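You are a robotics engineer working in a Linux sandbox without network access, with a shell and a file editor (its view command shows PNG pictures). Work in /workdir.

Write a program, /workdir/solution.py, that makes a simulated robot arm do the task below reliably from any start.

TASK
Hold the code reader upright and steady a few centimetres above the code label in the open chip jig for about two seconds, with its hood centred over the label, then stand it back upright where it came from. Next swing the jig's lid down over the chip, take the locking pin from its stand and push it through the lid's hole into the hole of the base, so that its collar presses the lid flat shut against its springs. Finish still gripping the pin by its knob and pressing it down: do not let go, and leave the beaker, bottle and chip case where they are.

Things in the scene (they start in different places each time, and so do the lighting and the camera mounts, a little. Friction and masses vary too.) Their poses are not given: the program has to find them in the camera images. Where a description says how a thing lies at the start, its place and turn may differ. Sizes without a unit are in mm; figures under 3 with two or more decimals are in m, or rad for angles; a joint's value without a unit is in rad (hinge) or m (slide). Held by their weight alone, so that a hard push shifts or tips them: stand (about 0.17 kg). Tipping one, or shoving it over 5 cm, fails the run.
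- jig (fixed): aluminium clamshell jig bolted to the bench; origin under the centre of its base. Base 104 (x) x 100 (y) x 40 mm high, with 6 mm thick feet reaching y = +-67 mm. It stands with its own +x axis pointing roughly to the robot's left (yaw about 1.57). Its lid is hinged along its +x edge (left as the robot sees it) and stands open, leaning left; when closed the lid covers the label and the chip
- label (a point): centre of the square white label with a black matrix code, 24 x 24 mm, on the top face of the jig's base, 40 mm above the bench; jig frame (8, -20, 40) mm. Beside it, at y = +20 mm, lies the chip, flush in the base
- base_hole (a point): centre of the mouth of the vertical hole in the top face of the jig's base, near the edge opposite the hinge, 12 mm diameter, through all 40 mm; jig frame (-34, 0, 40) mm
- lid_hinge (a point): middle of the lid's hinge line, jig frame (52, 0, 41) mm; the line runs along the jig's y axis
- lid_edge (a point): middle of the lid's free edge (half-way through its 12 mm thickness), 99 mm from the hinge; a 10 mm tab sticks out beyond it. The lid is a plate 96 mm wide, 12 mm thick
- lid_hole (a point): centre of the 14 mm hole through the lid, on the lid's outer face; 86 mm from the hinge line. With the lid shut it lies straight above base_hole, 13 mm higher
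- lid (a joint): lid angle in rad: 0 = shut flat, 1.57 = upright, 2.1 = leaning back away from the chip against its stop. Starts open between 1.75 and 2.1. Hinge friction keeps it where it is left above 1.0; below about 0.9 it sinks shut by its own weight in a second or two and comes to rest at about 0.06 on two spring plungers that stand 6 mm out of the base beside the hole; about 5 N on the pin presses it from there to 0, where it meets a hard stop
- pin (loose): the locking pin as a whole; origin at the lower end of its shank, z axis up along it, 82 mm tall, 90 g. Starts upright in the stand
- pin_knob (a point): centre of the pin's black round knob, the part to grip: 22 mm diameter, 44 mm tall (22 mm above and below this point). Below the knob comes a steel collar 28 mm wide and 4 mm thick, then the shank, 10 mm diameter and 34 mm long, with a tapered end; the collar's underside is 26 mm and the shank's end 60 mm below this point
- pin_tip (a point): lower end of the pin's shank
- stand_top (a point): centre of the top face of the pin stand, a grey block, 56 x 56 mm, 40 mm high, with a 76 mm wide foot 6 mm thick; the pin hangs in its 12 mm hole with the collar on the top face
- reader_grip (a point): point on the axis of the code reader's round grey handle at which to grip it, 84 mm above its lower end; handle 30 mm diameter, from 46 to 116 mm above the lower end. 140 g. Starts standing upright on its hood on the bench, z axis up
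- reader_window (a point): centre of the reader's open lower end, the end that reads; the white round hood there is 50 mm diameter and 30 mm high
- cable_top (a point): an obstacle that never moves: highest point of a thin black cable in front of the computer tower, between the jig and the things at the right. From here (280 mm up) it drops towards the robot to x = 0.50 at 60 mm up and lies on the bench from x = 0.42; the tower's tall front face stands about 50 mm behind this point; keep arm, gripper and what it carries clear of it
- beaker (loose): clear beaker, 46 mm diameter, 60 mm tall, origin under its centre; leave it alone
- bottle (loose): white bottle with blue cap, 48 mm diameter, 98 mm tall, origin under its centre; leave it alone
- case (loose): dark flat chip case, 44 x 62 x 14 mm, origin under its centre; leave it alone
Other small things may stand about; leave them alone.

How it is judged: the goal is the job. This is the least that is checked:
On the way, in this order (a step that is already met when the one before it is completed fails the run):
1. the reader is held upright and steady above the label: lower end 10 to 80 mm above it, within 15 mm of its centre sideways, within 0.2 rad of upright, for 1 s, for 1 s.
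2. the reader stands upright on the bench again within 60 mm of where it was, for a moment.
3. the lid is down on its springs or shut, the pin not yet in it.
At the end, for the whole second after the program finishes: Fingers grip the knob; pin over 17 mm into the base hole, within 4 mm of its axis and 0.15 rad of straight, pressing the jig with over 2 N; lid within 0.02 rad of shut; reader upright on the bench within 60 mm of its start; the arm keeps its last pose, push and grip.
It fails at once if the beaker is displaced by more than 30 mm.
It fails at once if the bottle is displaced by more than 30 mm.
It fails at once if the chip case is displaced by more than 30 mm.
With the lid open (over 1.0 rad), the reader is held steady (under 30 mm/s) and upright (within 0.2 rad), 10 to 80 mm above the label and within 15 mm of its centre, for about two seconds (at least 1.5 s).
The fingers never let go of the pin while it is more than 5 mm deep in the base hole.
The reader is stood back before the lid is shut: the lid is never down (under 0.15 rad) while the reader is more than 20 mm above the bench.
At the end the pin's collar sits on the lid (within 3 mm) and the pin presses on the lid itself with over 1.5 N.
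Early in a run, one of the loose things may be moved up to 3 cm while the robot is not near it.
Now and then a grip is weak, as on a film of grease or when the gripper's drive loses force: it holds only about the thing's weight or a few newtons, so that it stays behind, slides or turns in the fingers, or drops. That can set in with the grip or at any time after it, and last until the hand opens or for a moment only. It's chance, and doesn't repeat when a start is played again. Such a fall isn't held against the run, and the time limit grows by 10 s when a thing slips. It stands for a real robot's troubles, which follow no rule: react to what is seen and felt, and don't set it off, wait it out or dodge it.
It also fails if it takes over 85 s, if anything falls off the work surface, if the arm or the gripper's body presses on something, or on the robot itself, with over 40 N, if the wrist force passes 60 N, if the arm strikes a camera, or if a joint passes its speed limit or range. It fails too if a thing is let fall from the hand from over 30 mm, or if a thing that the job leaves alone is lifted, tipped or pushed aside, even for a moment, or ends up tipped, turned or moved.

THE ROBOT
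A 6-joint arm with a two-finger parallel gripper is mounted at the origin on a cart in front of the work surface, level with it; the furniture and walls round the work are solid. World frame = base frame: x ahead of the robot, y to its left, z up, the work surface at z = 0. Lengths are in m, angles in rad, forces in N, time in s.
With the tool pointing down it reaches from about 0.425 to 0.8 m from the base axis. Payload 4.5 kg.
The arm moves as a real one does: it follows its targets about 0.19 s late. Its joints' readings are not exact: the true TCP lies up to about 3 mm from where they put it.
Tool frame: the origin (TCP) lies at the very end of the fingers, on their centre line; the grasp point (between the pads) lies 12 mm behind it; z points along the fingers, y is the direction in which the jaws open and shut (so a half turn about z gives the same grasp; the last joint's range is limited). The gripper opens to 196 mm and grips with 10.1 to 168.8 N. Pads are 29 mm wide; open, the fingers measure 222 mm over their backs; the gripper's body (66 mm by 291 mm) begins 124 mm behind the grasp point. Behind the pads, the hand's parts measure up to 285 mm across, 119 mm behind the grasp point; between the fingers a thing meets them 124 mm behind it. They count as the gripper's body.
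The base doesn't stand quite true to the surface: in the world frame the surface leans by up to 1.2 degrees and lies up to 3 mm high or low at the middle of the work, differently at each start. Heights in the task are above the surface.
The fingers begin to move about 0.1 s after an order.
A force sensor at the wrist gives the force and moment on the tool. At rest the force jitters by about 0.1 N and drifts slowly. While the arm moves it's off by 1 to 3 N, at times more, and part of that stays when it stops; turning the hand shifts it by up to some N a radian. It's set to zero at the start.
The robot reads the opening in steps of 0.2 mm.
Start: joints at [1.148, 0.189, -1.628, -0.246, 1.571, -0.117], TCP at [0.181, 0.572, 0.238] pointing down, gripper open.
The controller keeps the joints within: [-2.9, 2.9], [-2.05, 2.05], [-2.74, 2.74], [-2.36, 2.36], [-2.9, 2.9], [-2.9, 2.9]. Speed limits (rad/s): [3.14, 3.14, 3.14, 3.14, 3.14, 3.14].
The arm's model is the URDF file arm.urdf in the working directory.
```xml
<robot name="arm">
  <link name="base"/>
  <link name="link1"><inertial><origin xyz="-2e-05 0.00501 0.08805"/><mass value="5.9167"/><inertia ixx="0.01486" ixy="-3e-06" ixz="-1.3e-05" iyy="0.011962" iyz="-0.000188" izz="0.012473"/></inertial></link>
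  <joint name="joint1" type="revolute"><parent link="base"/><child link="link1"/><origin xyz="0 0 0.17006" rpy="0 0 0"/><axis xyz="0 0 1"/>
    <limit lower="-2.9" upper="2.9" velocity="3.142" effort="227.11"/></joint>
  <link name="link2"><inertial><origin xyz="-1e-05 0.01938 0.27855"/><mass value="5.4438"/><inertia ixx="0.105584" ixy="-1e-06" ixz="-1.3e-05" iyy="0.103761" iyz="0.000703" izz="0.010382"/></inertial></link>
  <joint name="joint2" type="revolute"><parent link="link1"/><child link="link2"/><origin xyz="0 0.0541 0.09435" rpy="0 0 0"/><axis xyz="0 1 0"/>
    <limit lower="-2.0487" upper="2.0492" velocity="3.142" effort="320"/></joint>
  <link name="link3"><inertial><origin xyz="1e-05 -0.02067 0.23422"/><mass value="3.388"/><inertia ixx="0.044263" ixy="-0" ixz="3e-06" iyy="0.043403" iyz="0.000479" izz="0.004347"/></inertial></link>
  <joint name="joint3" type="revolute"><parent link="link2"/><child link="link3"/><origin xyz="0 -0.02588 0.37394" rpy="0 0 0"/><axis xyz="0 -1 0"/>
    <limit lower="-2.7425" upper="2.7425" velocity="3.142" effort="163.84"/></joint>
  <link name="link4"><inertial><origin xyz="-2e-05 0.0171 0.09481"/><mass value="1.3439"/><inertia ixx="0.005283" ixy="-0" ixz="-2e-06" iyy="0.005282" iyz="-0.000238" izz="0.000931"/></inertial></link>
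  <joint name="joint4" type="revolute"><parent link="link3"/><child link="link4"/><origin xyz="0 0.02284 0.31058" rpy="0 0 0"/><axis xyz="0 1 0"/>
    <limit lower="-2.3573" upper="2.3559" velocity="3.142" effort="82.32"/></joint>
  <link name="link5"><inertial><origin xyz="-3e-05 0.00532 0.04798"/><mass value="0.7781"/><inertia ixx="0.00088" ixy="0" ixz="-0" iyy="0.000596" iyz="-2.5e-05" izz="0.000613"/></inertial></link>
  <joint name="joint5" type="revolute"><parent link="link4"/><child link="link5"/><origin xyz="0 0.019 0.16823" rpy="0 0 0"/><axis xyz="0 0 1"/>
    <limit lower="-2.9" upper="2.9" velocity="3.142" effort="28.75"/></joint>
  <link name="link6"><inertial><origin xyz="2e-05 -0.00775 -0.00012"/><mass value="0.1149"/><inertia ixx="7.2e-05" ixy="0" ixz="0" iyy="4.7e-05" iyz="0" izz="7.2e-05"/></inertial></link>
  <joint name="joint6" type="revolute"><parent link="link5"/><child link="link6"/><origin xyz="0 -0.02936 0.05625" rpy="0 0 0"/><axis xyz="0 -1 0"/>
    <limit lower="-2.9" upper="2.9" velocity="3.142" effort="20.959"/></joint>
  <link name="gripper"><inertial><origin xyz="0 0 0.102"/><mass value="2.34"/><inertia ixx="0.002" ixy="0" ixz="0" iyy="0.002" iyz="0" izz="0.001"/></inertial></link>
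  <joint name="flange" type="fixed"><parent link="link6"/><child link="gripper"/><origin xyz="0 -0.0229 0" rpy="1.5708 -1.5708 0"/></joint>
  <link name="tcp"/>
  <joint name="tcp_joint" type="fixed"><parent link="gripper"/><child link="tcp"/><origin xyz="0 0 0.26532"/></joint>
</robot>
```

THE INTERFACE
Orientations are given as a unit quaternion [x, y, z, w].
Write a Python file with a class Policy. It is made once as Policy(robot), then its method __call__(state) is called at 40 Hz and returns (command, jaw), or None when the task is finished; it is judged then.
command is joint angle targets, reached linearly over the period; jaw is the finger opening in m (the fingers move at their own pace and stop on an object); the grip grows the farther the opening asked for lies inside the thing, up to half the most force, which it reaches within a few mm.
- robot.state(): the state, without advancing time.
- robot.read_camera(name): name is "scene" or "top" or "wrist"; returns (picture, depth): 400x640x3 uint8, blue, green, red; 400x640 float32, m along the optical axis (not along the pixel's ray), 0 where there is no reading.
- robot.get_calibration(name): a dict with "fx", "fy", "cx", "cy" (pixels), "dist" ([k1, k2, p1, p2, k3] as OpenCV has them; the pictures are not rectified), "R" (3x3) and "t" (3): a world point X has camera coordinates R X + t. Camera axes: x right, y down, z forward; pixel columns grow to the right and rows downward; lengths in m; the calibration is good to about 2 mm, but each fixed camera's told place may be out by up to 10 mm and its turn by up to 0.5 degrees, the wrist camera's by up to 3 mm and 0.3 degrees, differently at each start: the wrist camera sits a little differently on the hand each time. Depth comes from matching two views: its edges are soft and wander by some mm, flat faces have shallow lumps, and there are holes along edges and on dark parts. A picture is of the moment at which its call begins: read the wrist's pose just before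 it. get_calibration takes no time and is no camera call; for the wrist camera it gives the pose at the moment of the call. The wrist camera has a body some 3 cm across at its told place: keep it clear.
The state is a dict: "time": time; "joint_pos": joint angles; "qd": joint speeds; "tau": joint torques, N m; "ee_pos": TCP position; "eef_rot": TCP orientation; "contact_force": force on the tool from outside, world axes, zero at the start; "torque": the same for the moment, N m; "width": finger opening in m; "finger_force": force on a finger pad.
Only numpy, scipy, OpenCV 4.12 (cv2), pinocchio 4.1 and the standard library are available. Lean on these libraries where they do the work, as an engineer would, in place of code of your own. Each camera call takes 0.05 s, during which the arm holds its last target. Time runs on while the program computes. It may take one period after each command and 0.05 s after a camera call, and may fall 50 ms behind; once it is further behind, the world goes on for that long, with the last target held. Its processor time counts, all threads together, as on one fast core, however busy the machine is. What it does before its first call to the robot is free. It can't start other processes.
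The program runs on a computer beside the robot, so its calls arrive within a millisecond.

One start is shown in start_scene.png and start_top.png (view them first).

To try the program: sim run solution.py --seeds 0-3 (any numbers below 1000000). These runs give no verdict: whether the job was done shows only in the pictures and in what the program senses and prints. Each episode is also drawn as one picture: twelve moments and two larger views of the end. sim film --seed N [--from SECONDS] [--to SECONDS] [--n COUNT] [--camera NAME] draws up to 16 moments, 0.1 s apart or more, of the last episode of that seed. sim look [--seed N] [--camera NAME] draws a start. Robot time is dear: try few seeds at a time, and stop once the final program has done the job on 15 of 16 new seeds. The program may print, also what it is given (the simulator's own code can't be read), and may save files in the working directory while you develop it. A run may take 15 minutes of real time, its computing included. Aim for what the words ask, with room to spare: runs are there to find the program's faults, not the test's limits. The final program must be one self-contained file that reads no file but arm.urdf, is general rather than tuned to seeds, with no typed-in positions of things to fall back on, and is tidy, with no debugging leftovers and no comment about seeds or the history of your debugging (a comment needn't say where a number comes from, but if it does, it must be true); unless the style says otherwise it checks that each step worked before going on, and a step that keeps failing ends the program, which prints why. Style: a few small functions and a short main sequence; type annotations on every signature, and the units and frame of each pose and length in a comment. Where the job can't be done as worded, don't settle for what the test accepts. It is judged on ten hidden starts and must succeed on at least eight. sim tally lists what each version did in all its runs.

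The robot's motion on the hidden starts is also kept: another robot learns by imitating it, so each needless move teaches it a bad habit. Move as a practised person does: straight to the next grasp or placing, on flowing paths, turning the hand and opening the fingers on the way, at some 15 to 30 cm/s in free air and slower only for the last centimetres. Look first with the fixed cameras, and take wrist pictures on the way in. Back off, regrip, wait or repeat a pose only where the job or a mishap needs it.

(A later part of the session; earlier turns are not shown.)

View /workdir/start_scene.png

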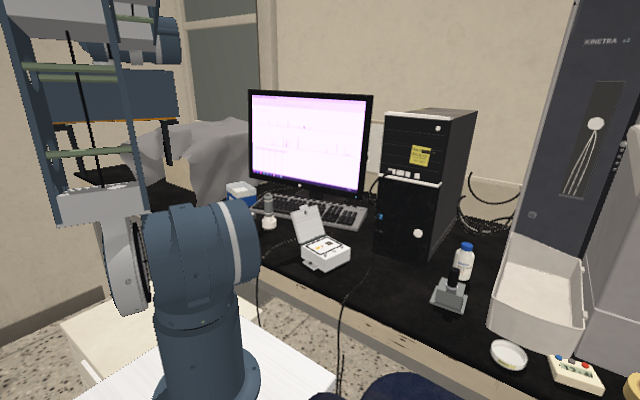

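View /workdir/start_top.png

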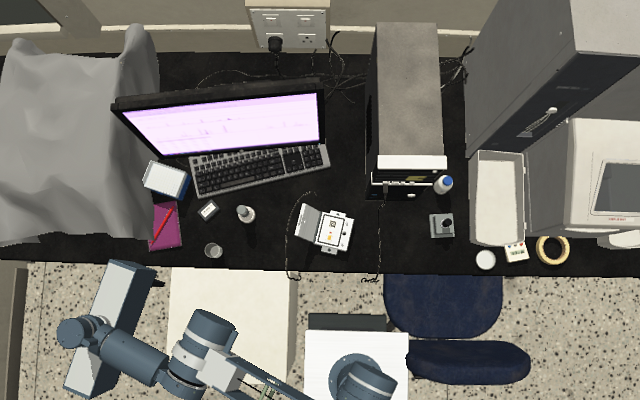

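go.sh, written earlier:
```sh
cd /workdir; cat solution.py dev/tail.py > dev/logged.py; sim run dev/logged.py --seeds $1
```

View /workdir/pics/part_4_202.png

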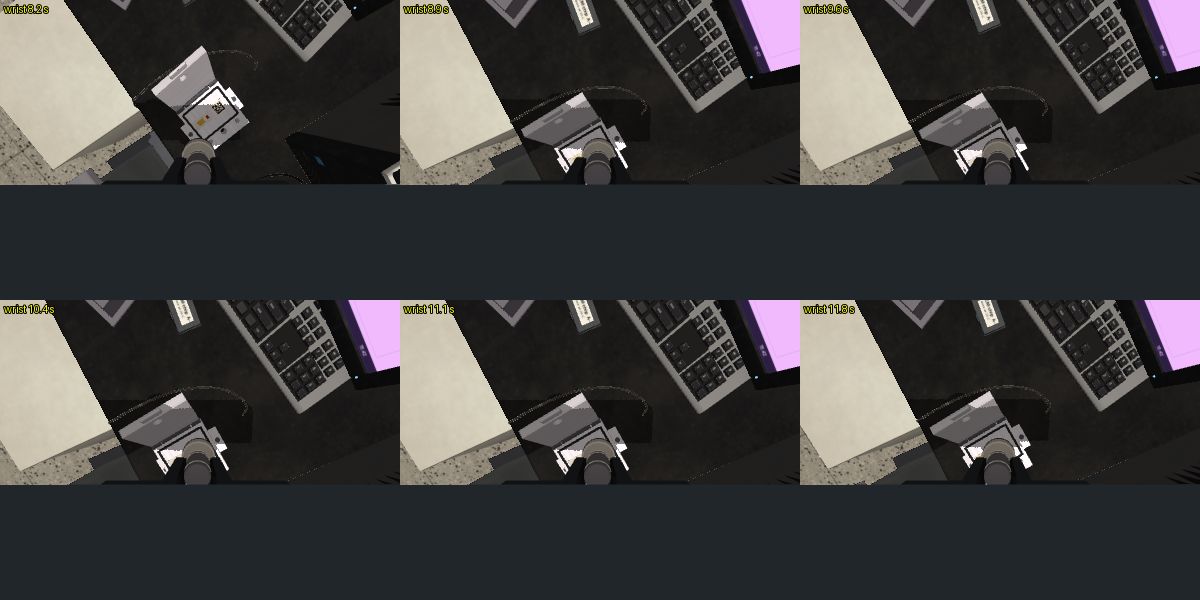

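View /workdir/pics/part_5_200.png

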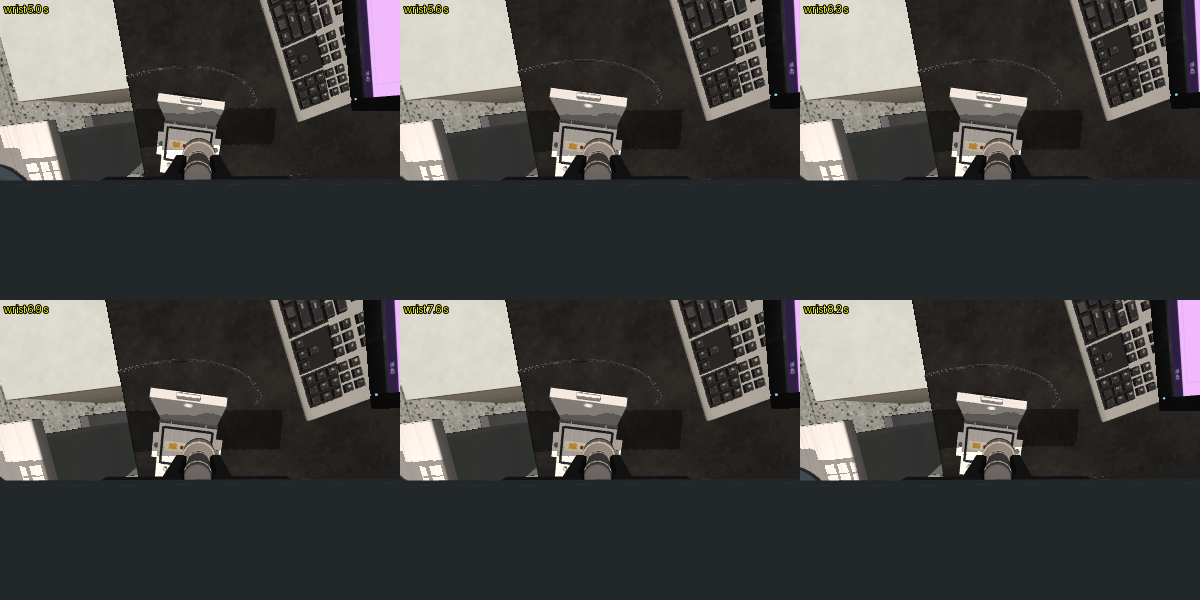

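```bash
cd /workdir && sim run solution.py --seeds 204-209
```

```text
seed 204: ran (25.58 s, 0.23 s of it while the program computed)
  peaks (forces smoothed over 0.04 s; joint_speed as a share of its limit): {'wrist_N': 22.63, 'joint_speed': 0.44}
seed 205: ran (25.67 s, 0.25 s of it while the program computed)
  peaks (forces smoothed over 0.04 s; joint_speed as a share of its limit): {'wrist_N': 26.43, 'joint_speed': 0.36}
seed 206: ran (29.94 s, 0.37 s of it while the program computed)
  peaks (forces smoothed over 0.04 s; joint_speed as a share of its limit): {'wrist_N': 28.84, 'joint_speed': 0.27}
seed 207: ran (27.4 s, 0.23 s of it while the program computed)
  peaks (forces smoothed over 0.04 s; joint_speed as a share of its limit): {'wrist_N': 22.34, 'joint_speed': 0.31}
seed 208: ran (27.57 s, 0.25 s of it while the program computed)
  peaks (forces smoothed over 0.04 s; joint_speed as a share of its limit): {'wrist_N': 19.29, 'joint_speed': 0.31}
seed 209: ran (29.74 s, 0.19 s of it while the program computed)
  peaks (forces smoothed over 0.04 s; joint_speed as a share of its limit): {'wrist_N': 29.23, 'joint_speed': 0.41}
  printed:
    at 20.2 s the pin has slipped out of the fingers
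seed 204 drawn, picture: /workdir/pics/film_87_204.png
seed 205 drawn, picture: /workdir/pics/film_87_205.png
seed 206 drawn, picture: /workdir/pics/film_87_206.png
seed 207 drawn, picture: /workdir/pics/film_87_207.png
seed 208 drawn, picture: /workdir/pics/film_87_208.png
seed 209 drawn, picture: /workdir/pics/film_87_209.png
6 run
```

```bash
cd /workdir && sim film --seed 209 --from 18.5 --to 24.5 --n 12 --camera wrist
```

View /workdir/pics/film_87_209.png

```text
picture: /workdir/pics/part_6_209.png
```

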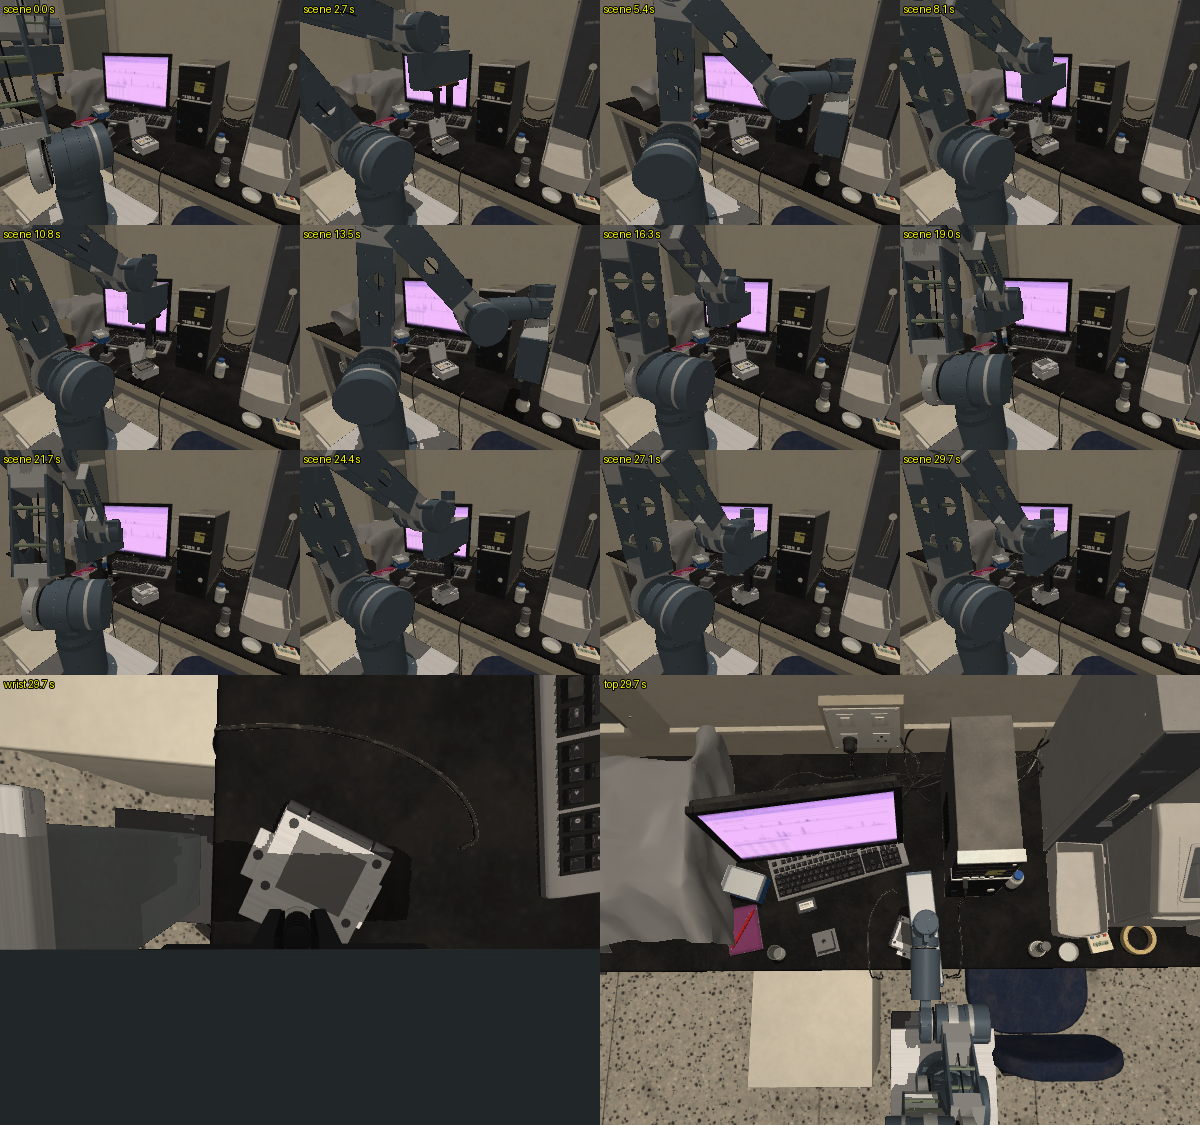

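View /workdir/pics/part_6_209.png

```bash
cd /workdir && sim run solution.py --seeds 210-215
```

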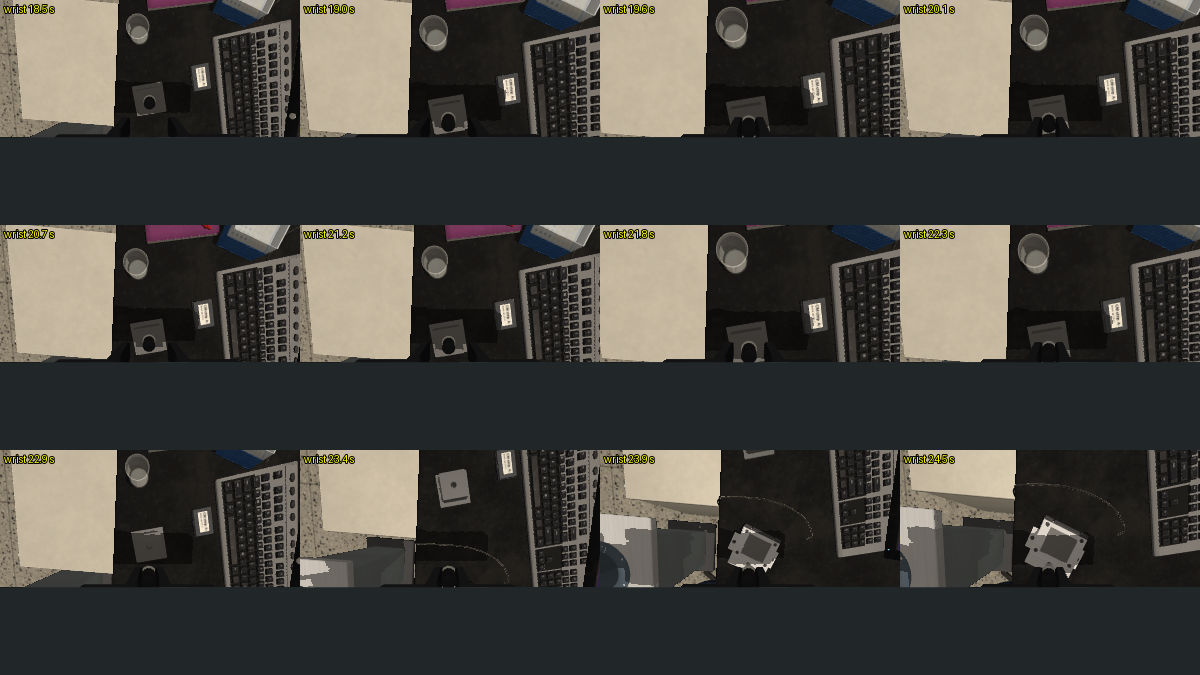

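```text
seed 210: ran (27.22 s, 0.23 s of it while the program computed)
  peaks (forces smoothed over 0.04 s; joint_speed as a share of its limit): {'wrist_N': 29.21, 'joint_speed': 0.37}
seed 211: ran (25.27 s, 0.32 s of it while the program computed)
  peaks (forces smoothed over 0.04 s; joint_speed as a share of its limit): {'wrist_N': 25.78, 'joint_speed': 0.38}
seed 212: ran (27.99 s, 0.19 s of it while the program computed)
  peaks (forces smoothed over 0.04 s; joint_speed as a share of its limit): {'wrist_N': 25.95, 'joint_speed': 0.3}
  printed:
    at 20.0 s the pin needed a fresh grip
seed 213: ran (24.88 s, 0.26 s of it while the program computed)
  peaks (forces smoothed over 0.04 s; joint_speed as a share of its limit): {'wrist_N': 24.05, 'joint_speed': 0.29}
seed 214: ran (1.96 s, 0.56 s of it while the program computed)
  peaks (forces smoothed over 0.04 s; joint_speed as a share of its limit): {'wrist_N': 0.04, 'joint_speed': 0.0}
  printed:
    at 0.1 s there is no clear way to [ 0.549 -0.234  0.142 -2.3    0.   ]
    at 0.1 s there is no clear way to [ 0.549 -0.234  0.142 -2.3    0.   ]
    at 0.1 s there is no clear way to [ 0.549 -0.234  0.142 -2.3    0.   ]
    at 0.1 s there is no clear way to [ 0.549 -0.234  0.142 -2.3    0.   ]
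    at 0.1 s there is no clear way to [ 0.549 -0.234  0.142 -2.3    0.   ]
    stopped: a step with the reader failed 5 times
seed 215: ran (23.11 s, 0.26 s of it while the program computed)
  peaks (forces smoothed over 0.04 s; joint_speed as a share of its limit): {'wrist_N': 18.41, 'joint_speed': 0.28}
seed 210 drawn, picture: /workdir/pics/film_93_210.png
seed 211 drawn, picture: /workdir/pics/film_93_211.png
seed 212 drawn, picture: /workdir/pics/film_93_212.png
seed 213 drawn, picture: /workdir/pics/film_93_213.png
seed 215 drawn, picture: /workdir/pics/film_93_215.png
6 run
```

```bash
cd /workdir && sim look --seed 214 --camera top; sim look --seed 214 --camera scene; cat dev/pl.py; cat dev/tail.py; ls data | head -80
```

```text
picture: /workdir/pics/look_1.png
picture: /workdir/pics/look_2.png
import sys;sys.path.insert(0,'dev');sys.path.insert(0,'.')
from off import *
import cv2,io,contextlib
from scipy.spatial.transform import Rotation as Ro
def gap(P,poses):
    out=[]
    for p in poses:
        L=S.apply(S.tool_frame(p).inverse(),P)
        out.append(min(S.box_distance(L,(0,0,-.185),(.033,.1455,.05)).min(),np.linalg.norm(L-(.07,0,-.246),axis=1).min()-.02))
    return np.array(out)
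def routes(sc,arm):
    U=S.UP;Z=S.Z;y=sc.yaws;J=S.jig_frame(sc.jig);R,Pn=S.READER,S.PIN
    hp=lambda th,f,k:S.holding_pose(S.usual_grip(th),f,y[k])
    rf,pf=sc.feet[R],sc.feet[Pn];rm=S.room_map(sc,R)
    g=hp(R,rf,'reader');lab=hp(R,J.act(S.LABEL)+.035*Z,'label');h=hp(R,rf,'home')
    st=np.array([[*p,y['lid'],0] for p in S.lid_stroke(sc.jig)])
    yield [arm.pose,S.route(rm,S.hand_shape(.07),arm.pose,g+.07*U,False),g]
    yield [g,S.route(rm,S.hand_shape(.03,.072),g+.05*U,lab+.02*U),lab]
    yield [lab,S.route(rm,S.hand_shape(.03,.072),lab,h+.03*U),h]
    yield [h,S.route(rm,S.hand_shape(.03),h+.06*U,st[0]),st]
    sc.jig[4]=.06;rm=S.room_map(sc,Pn);p=hp(Pn,pf,'pin');ho=hp(Pn,J.act(S.LID_HOLE)+.006*Z,'hole')
    yield [st[-1],S.route(rm,S.hand_shape(.062),st[-1]+.022*U,p+.07*U),p]
    yield [p,S.route(rm,S.hand_shape(.022,.044),p+.05*U,ho+.06*U),ho,ho-.045*U]
ims=[];allg=[];TT=[];_r=S.route
def rt(*a):
    t=time.process_time();o=_r(*a);TT.append(time.process_time()-t);return o
S.route=rt
for k,f in enumerate(sorted(glob.glob('data/start_*'))):
    arm=S.Arm(R(pickle.load(open(f,'rb'))))
    with contextlib.redirect_stdout(io.StringIO()): sc=S.look_round(arm)
    P=sc.clutter[sc.clutter[:,2]>.17];P=P[(P[:,0]<.8)&(abs(P[:,1])<.7)]
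    H=S.ndimage.grey_opening(S.ndimage.grey_closing(S.height_map(P),2),2);m=H>0;m&=~S.ndimage.binary_erosion(m,iterations=2);i,j=np.nonzero(m)
    P=np.vstack([np.c_[(np.c_[i,j]+.5)*S.CELL+S.MAP_ORIGIN,np.minimum(H[i,j],z)] for z in np.arange(.18,.5,.03)]+[sc.cable-[0,0,z] for z in(.01,.04,.07,.1)])
    im=cv2.cvtColor(cv2.resize(np.clip(S.height_map(sc.clutter)[:140,40:260]*600,0,200).astype('u1')[::-1,::-1],None,fx=2,fy=2),cv2.COLOR_GRAY2BGR);side=np.zeros((120,440,3),'u1')
    s='';t=time.time();G=[]
    for n,r in enumerate(routes(sc,arm)):
        q=S.pace(np.vstack(r),.28);a=S.signal_lag(q) if hasattr(S,'signal_lag') else S.ndimage.uniform_filter1d(q,11,axis=0,mode='nearest');g=gap(P,a[::2]);G.append(g.min())
        s+=' %3.0f(%.1fs z%.0f x%.0f)'%(g.min()*1e3,len(q)*.025,q[:,2].max()*100,q[:,0].min()*100)
        col=[(255,255,0),(0,255,0),(0,150,0),(0,0,255),(255,0,255),(0,255,255)][n]
        cv2.polylines(im,[np.c_[(.65-q[:,1])*400,(.75-q[:,0])*400].astype('i4')],0,col);cv2.polylines(side,[np.c_[(.65-q[:,1])*400,(.33-q[:,2])*400].astype('i4')],0,col)
    ims.append(np.vstack([im[40:230],side]));allg.append(G);print('%2d'%k,s,np.degrees(list(sc.yaws.values())).round())
print(np.min(allg,0)*1e3,np.mean(TT),np.max(TT))
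cv2.imwrite('data/w.png',np.vstack([np.hstack(ims[i:i+4]) for i in range(0,20,4)]))


# ---- development logging
import pickle as _pk, time as _tm
np.set_printoptions(precision=4, suppress=True, linewidth=200)
_P = Policy
class _R:
    def __init__(s, r): s.r = r; s.views = []
    def state(s): return s.r.state()
    def get_calibration(s, n): return s.r.get_calibration(n)
    def read_camera(s, n):
        st = s.r.state(); c = s.r.get_calibration(n); v = s.r.read_camera(n); s.views.append((n, st, c, v)); return v
class Policy(_P):
    def __init__(s, r):
        s.R = _R(r); super().__init__(s.R); s.tr = []
    def __call__(s, st):
        try: out = super().__call__(st)
        except Exception:
            import traceback; print(traceback.format_exc()); out = None
        s.tr.append((st, s.arm.pose.copy(), s.arm.jaw))
        if out is None:
            f = 'data/run_%d.pkl' % (_tm.time_ns() // 1000 % 10**10); print(f, 'end %.1f' % st['time'])
            ff=np.array([(x[0]['time'],x[0]['finger_force'],x[0]['width'],x[2]) for x in s.tr]); shut=(ff[:,3]>0.003)&(ff[:,3]<0.02); shut&=np.roll(shut,20)
            weak=ff[shut&(ff[:,1]<75)]
            if len(weak): print('WEAK',len(weak),weak[[0,len(weak)//2,-1]].tolist())
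            _pk.dump((s.R.views, s.tr, s.arm.bench.homogeneous), open(f, 'wb'))
        return out

def _spy(name, fmt):
    f = globals()[name]
    def g(*a, **k):
        o = f(*a, **k); print('  ', name, fmt(o, a)); return o
    globals()[name] = g
_spy('plan_yaws', lambda o, a: (np.degrees(list(o.values())).round(), a[0].jig[:2], [v[:2] for v in a[0].feet.values()]))
_spy('find_upright', lambda o, a: None if o is None else ((o - a[2]) * 1000).round(1))
_spy('find_hole', lambda o, a: None if o is None else ((o - jig_frame(a[1]).act(LID_HOLE)) * 1000).round(1))
_spy('lid_angle', lambda o, a: o and round(o, 2))
_pr = press
def press(arm, seat):
    z = arm.force(); yield from _pr(arm, seat)
    v = arm.look(); h = find_held(v, PIN, arm.held)
    print('   pressed', (arm.force() - z).round(1), 'tip-seat %.1f' % (1000 * (v.tool.act(h.foot)[2] - seat)), 'lid', lid_angle.__closure__[0].cell_contents(away_from_hand(v), _sc[0].jig))
_lr = look_round; _sc = []
def look_round(arm): _sc.append(_lr(arm)); return _sc[0]
d.png
ex1.pkl
h.png
run_5521744959.pkl
run_5528381981.pkl
run_5654136678.pkl
run_5656736638.pkl
run_5656767736.pkl
run_5657041693.pkl
run_5680842730.pkl
run_5684527449.pkl
run_6114747757.pkl
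run_6122353538.pkl
run_6316715848.pkl
run_6318636887.pkl
run_6322151612.pkl
run_6344684040.pkl
run_6550456035.pkl
run_6557344169.pkl
run_6560630120.pkl
run_6561507571.pkl
run_6585772803.pkl
run_6597498135.pkl
run_6601446126.pkl
run_6607053136.pkl
run_6790899981.pkl
run_6857060334.pkl
run_6870912984.pkl
run_7016812629.pkl
run_7021425932.pkl
run_7168797127.pkl
run_7190222045.pkl
run_7191443973.pkl
run_7451171690.pkl
run_7453308300.pkl
run_7454835972.pkl
run_7455983084.pkl
run_7515949023.pkl
run_7561429530.pkl
run_7603145747.pkl
run_7640646392.pkl
run_7644519600.pkl
s.png
start_1799224918589.pkl
start_1799224918622.pkl
start_1799224933616.pkl
start_1799224933677.pkl
start_1799224934259.pkl
start_1799224934440.pkl
start_1799224938336.pkl
start_1799224938587.pkl
start_1799224939039.pkl
start_1799224939345.pkl
start_1799224941815.pkl
start_1799224941909.pkl
start_1799225071224.pkl
start_1799225071328.pkl
start_1799225071505.pkl
start_1799225071599.pkl
start_1799225075617.pkl
start_1799225076042.pkl
start_1799225076320.pkl
start_1799225076327.pkl
start_1799225079944.pkl
start_1799225080488.pkl
start_1799225081413.pkl
start_1799225081442.pkl
start_1799225085253.pkl
start_1799225085501.pkl
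start_1799225085770.pkl
start_1799225086241.pkl
t.png
w.png
```

View /workdir/pics/look_1.png

```bash
cd /workdir && cat dev/off.py; bash dev/go.sh 214
```

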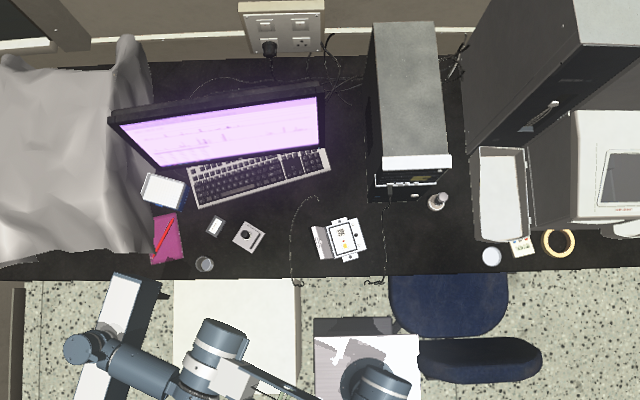

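```text
import sys;sys.path.insert(0,'.')
import pickle,glob,time,numpy as np,solution as S
np.set_printoptions(precision=3,suppress=True,linewidth=200)
class R:
    def __init__(s,d):s.d=d
    def state(s):return s.d['state']
    def get_calibration(s,n):return s.d[n][1]
    def read_camera(s,n):return s.d[n][0]
if __name__=='__main__':
  for f in sorted(glob.glob('data/start_*')):
    p=S.Policy(R(d:=pickle.load(open(f,'rb'))));t=time.time();p(d['state']);print('   t %.2f'%(time.time()-t))
seed 214: ran (1.94 s, 0.54 s of it while the program computed)
  peaks (forces smoothed over 0.04 s; joint_speed as a share of its limit): {'wrist_N': 0.04, 'joint_speed': 0.0}
  printed:
       plan_yaws (array([-132.,  -97., -132.,  -92.,  -52.,  -11.]), array([0.4476, 0.0559]), [array([ 0.5494, -0.2341]), array([0.4574, 0.3562])])
    at 0.1 s there is no clear way to [ 0.549 -0.234  0.142 -2.3    0.   ]
    at 0.1 s there is no clear way to [ 0.549 -0.234  0.142 -2.3    0.   ]
    at 0.1 s there is no clear way to [ 0.549 -0.234  0.142 -2.3    0.   ]
    at 0.1 s there is no clear way to [ 0.549 -0.234  0.142 -2.3    0.   ]
    at 0.1 s there is no clear way to [ 0.549 -0.234  0.142 -2.3    0.   ]
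    stopped: a step with the reader failed 5 times
    data/run_7941515362.pkl end 0.0
1 run
```

```bash
cd /workdir && cat > dev/t214.py <<'E'
import sys;sys.path.insert(0,'dev');sys.path.insert(0,'.')
from off import *
import cv2
views,tr,b=pickle.load(open('data/run_7941515362.pkl','rb'))
d={'state':views[0][1]}
for n,st,c,v in views: d[n]=(v,c)
pickle.dump(d,open('data/start_9214.pkl','wb'))
arm=S.Arm(R(d));sc=S.look_round(arm)
print(sc.feet,sc.cable[[0,-1]])
room=S.room_map(sc,S.READER);sh=S.hand_shape(.07);f=sc.feet[S.READER]
for y in np.arange(-3.5,3.8,.15):
    print('%.2f'%y,[round(float(S.crowding(room,sh[m],np.array([[f[0],f[1],z,y,0]]))[0]),1) for z in(.072,.142) for m in (sh[:,2]>0,slice(None))])
H=S.height_map(sc.clutter)
im=cv2.applyColorMap(np.clip(H[50:150,30:150]*500,0,255).astype('u1')[::-1,::-1],cv2.COLORMAP_TURBO)
im=cv2.resize(im,None,fx=8,fy=8,interpolation=0)
px=lambda p:(int((150-(p[1]+.65)/.005)*8),int((150-(p[0]-.05)/.005)*8))
cv2.circle(im,px(f),40,(255,255,255))
for p in sc.cable: cv2.circle(im,px(p),3,(255,255,255))
T=S.tool_frame(np.array([*f,sc.yaws['reader'],0]))
for x,y,l,r in sh: cv2.circle(im,px(T.act(np.array([x,y,0]))),int(r*1600),(255,0,255))
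cv2.imwrite('data/h.png',im)
E
OMP_NUM_THREADS=1 python3 dev/t214.py
```

View /workdir/data/h.png

```text
{Thing(name='reader', profile=array([[0.   , 0.116],
       [0.015, 0.116],
       [0.015, 0.046],
       [0.025, 0.03 ],
       [0.025, 0.   ]]), grip=0.072, on_jig=array([ 0.008, -0.02 ,  0.04 ])): array([ 0.549, -0.234,  0.   ]), Thing(name='pin', profile=array([[0.   , 0.082],
       [0.011, 0.082],
       [0.011, 0.038],
       [0.014, 0.038],
       [0.014, 0.034],
       [0.005, 0.034],
       [0.005, 0.   ]]), grip=0.044, on_jig=array([-0.034,  0.   ,  0.024])): array([0.457, 0.356, 0.006])} [[ 0.503 -0.055  0.29 ]
 [ 0.558 -0.055  0.29 ]]
-3.50 [165.2, 203.4, 165.2, 201.6]
-3.35 [150.2, 180.7, 150.2, 180.7]
-3.20 [127.5, 151.7, 127.5, 149.0]
-3.05 [65.5, 82.8, 65.5, 79.4]
-2.90 [35.6, 47.1, 35.6, 44.2]
-2.75 [22.5, 29.2, 17.7, 22.5]
-2.60 [22.5, 25.7, 14.3, 16.4]
-2.45 [22.5, 23.7, 14.3, 15.0]
-2.30 [22.5, 23.0, 14.3, 14.4]
-2.15 [22.5, 24.1, 14.3, 14.5]
-2.00 [22.5, 26.4, 14.3, 15.2]
-1.85 [22.5, 30.3, 16.4, 19.0]
-1.70 [25.0, 38.9, 25.0, 30.5]
-1.55 [36.0, 58.4, 36.0, 46.4]
-1.40 [49.4, 82.7, 49.4, 66.8]
-1.25 [64.8, 107.5, 64.8, 91.4]
-1.10 [114.2, 156.6, 114.2, 151.3]
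-0.95 [127.5, 170.4, 127.5, 170.4]
-0.80 [127.5, 167.3, 127.5, 164.0]
-0.65 [127.5, 175.5, 127.5, 163.4]
-0.50 [127.5, 175.8, 127.5, 168.1]
-0.35 [127.5, 165.3, 127.5, 163.7]
-0.20 [127.5, 157.6, 127.5, 157.6]
-0.05 [115.3, 139.0, 115.3, 136.2]
0.10 [63.5, 80.5, 63.5, 77.0]
0.25 [34.3, 45.5, 34.3, 42.6]
0.40 [22.5, 28.9, 17.3, 21.9]
0.55 [31.6, 34.7, 31.6, 33.7]
0.70 [51.9, 53.0, 51.9, 52.5]
0.85 [59.2, 59.7, 59.2, 59.2]
1.00 [72.3, 74.1, 72.3, 72.6]
1.15 [72.3, 76.4, 72.3, 73.3]
1.30 [72.3, 80.5, 72.3, 75.0]
1.45 [57.2, 71.5, 57.2, 63.0]
1.60 [36.7, 59.7, 36.7, 47.4]
1.75 [50.3, 84.1, 50.3, 68.1]
1.90 [65.7, 108.7, 65.7, 92.9]
2.05 [114.7, 156.9, 114.7, 152.3]
2.20 [127.5, 170.4, 127.5, 170.4]
2.35 [130.8, 170.7, 130.8, 166.8]
2.50 [145.8, 194.3, 145.8, 182.2]
2.65 [160.8, 208.6, 160.8, 201.4]
2.80 [175.8, 213.2, 175.8, 211.7]
2.95 [190.8, 220.5, 190.8, 220.3]
3.10 [189.1, 212.4, 189.1, 209.6]
3.25 [154.8, 171.5, 154.8, 168.0]
3.40 [141.3, 152.2, 141.3, 149.4]
3.55 [145.8, 152.0, 140.1, 144.6]
3.70 [160.8, 163.7, 152.6, 154.5]
```

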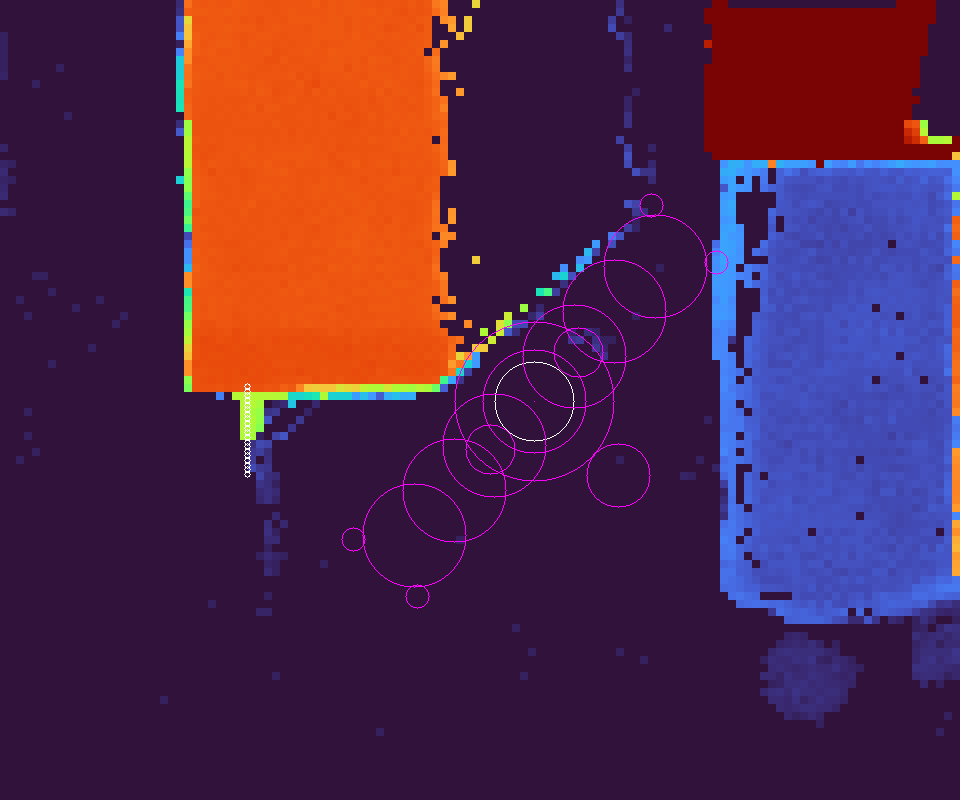

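```bash
cd /workdir && python3 - <<'E'
import cv2,glob,numpy as np
t=[]
for s in [201,203,204,205,206,207,208,210,211,212,213,215]:
    im=cv2.imread(glob.glob(f'pics/film_*_{s}.png')[0])
    a=cv2.resize(im[0+60:225,60:300],None,fx=1.4,fy=1.4);b=cv2.resize(im[450+60:675,960:1200],None,fx=1.4,fy=1.4)
    w=im[750:981,200:420];top=im[800:1031,690:1090]
    r=np.hstack([a[:231],b[:231],w,top]);cv2.putText(r,str(s),(5,20),0,.7,(0,255,255),2);t.append(r)
cv2.imwrite('data/e1.png',np.vstack(t[:6]));cv2.imwrite('data/e2.png',np.vstack(t[6:]))
E
sim tally | tail -30; md5sum solution.py
```

View /workdir/data/e1.png

View /workdir/data/e2.png

```text
versions 1-9: 55 runs
version 10, dev/injected.py: 1 runs, on seeds 21; peak wrist force 3 N, highest fall 611 mm, largest shift of a thing to be left alone 964 mm
version 11, dev/injected.py: 2 runs, on seeds 21,23; peak wrist force 45 N, highest fall 492 mm, largest shift of a thing to be left alone 1076 mm
version 12, dev/injected.py: 2 runs, on seeds 22,24; peak wrist force 6 N, highest fall 111 mm, largest shift of a thing to be left alone 3 mm
version 13, dev/injected.py: 2 runs, on seeds 22,24; peak wrist force 64 N, highest fall 108 mm, largest shift of a thing to be left alone 4 mm
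version 14, dev/injected.py: 2 runs, on seeds 25-26; peak wrist force 3 N, highest fall 234 mm, largest shift of a thing to be left alone 300 mm
version 15, dev/logged.py: 4 runs, on seeds 100-103; peak wrist force 0 N, highest fall 0 mm, largest shift of a thing to be left alone 0 mm
version 16, dev/logged.py: 5 runs, on seeds 100-103,214; peak wrist force 35 N, highest fall 0 mm, largest shift of a thing to be left alone 1 mm
version 17, dev/injected.py: 1 runs, on seeds 104; peak wrist force 27 N, highest fall 0 mm, largest shift of a thing to be left alone 3 mm
version 18, dev/injected.py: 1 runs, on seeds 105; peak wrist force 23 N, highest fall 0 mm, largest shift of a thing to be left alone 3 mm
version 19, dev/injected.py: 1 runs, on seeds 100; peak wrist force 32 N, highest fall 22 mm, largest shift of a thing to be left alone 2 mm
version 20, dev/injected2.py: 2 runs, on seeds 106-107; peak wrist force 30 N, highest fall 0 mm, largest shift of a thing to be left alone 1 mm
version 21, solution.py as it stands: 16 runs, on seeds 200-215; peak wrist force 29 N, highest fall 0 mm, largest shift of a thing to be left alone 3 mm
e9fb3820b36d011a51ef0a0bfdc25b28  solution.py
```

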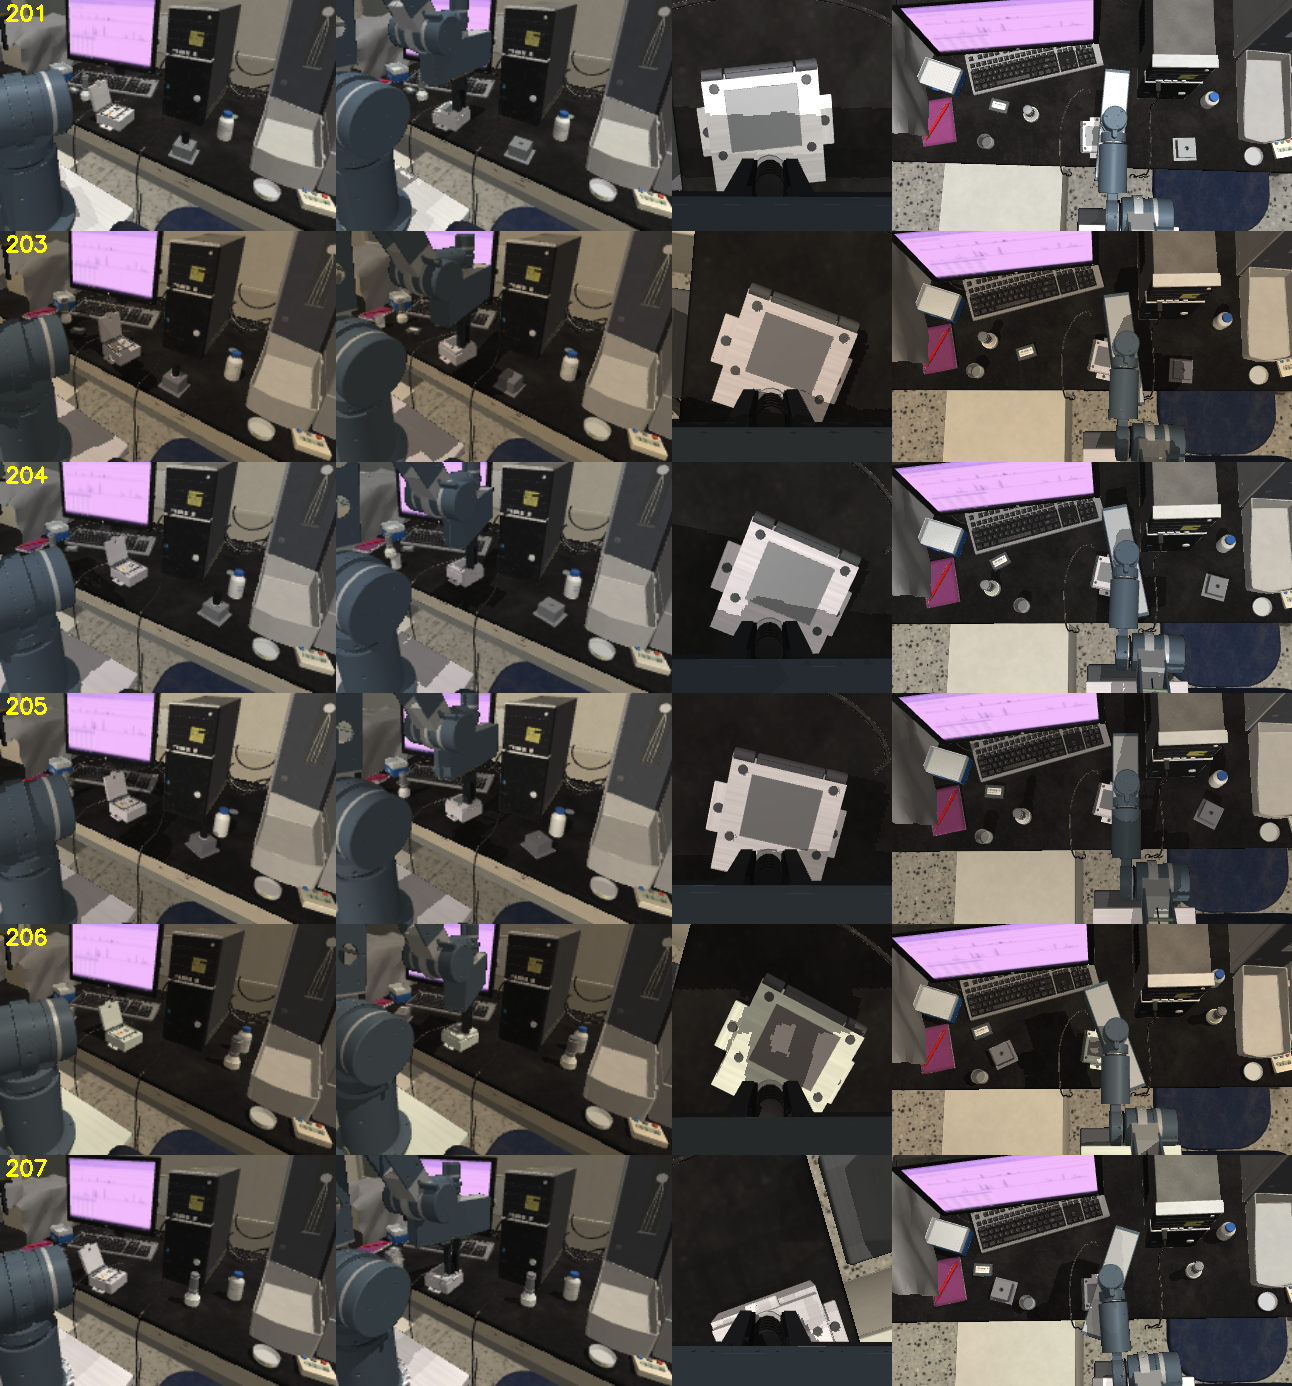

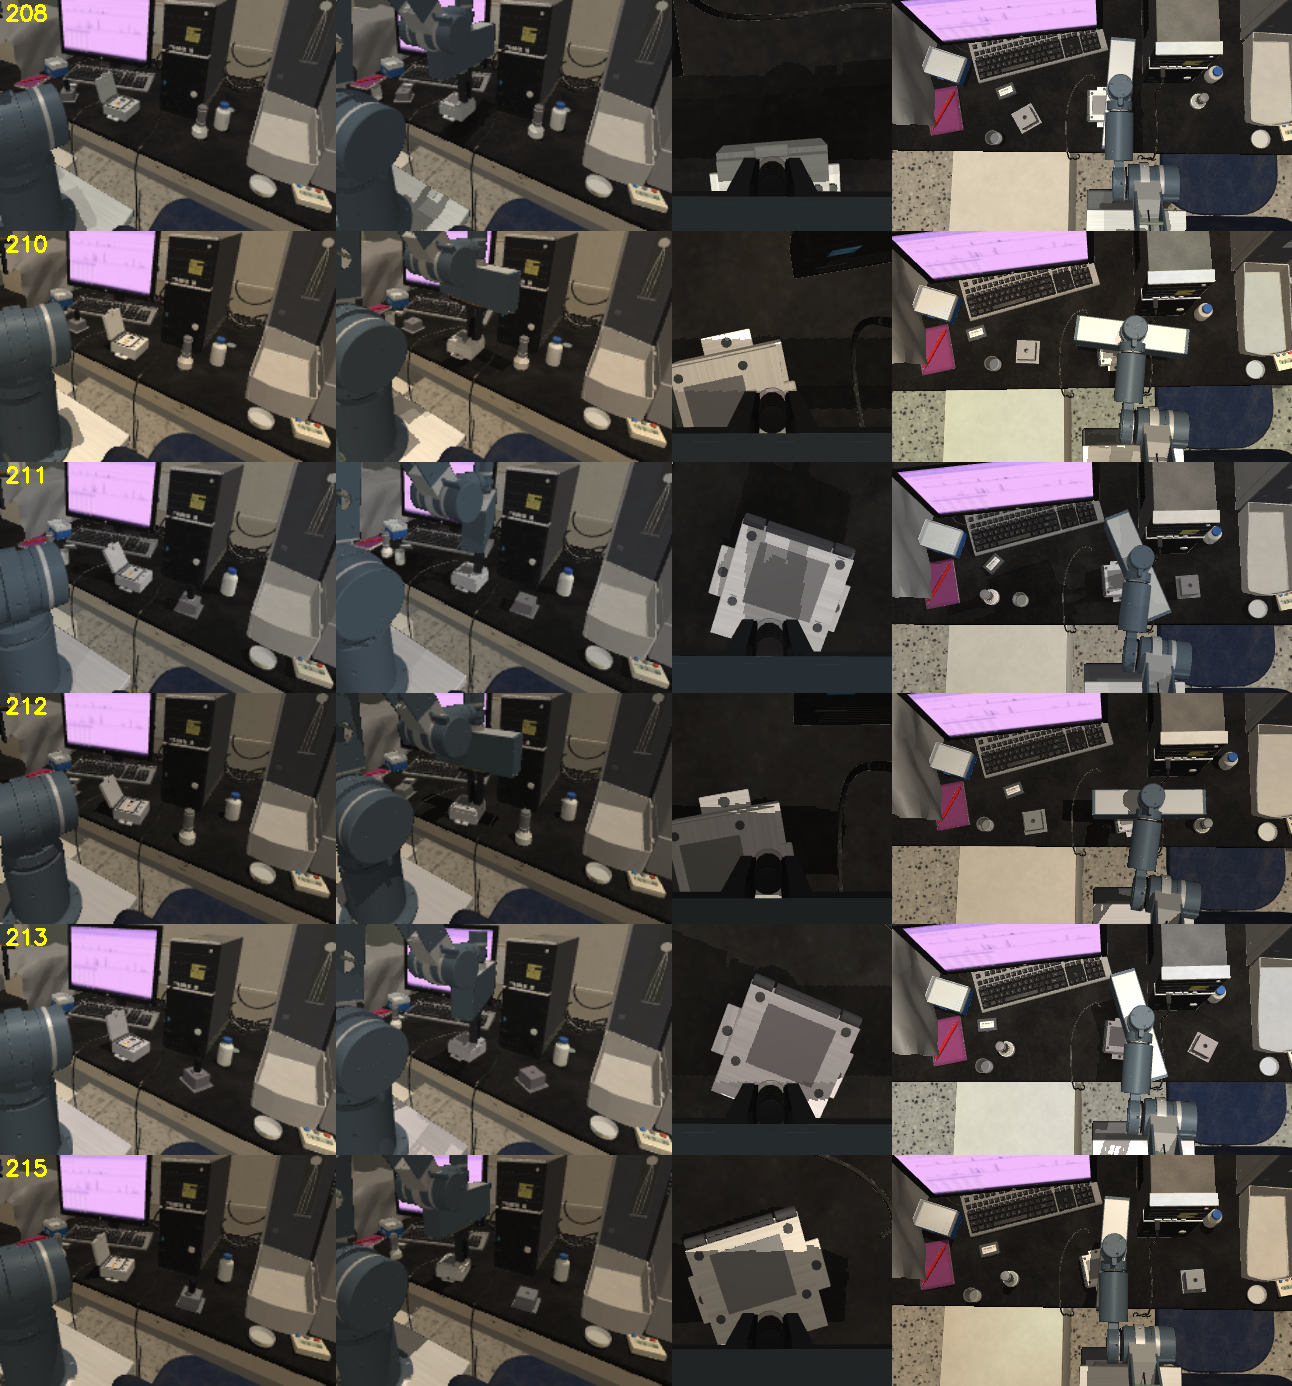

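```bash
cd /workdir && sim tally --help 2>&1 | head -20; sim tally | head -5; python3 -c "import ast;ast.parse(open('solution.py').read())"; grep -n "open(\|print(" solution.py
```

```text
usage: sim tally [-h] [program]

positional arguments:
  program

options:
  -h, --help  show this help message and exit
versions 1-9: 55 runs
version 10, dev/injected.py: 1 runs, on seeds 21; peak wrist force 3 N, highest fall 611 mm, largest shift of a thing to be left alone 964 mm
version 11, dev/injected.py: 2 runs, on seeds 21,23; peak wrist force 45 N, highest fall 492 mm, largest shift of a thing to be left alone 1076 mm
version 12, dev/injected.py: 2 runs, on seeds 22,24; peak wrist force 6 N, highest fall 111 mm, largest shift of a thing to be left alone 3 mm
version 13, dev/injected.py: 2 runs, on seeds 22,24; peak wrist force 64 N, highest fall 108 mm, largest shift of a thing to be left alone 4 mm
788:            print(f"at {arm.state['time']:.1f} s {failure}")
916:            print("stopped:", failure)
```

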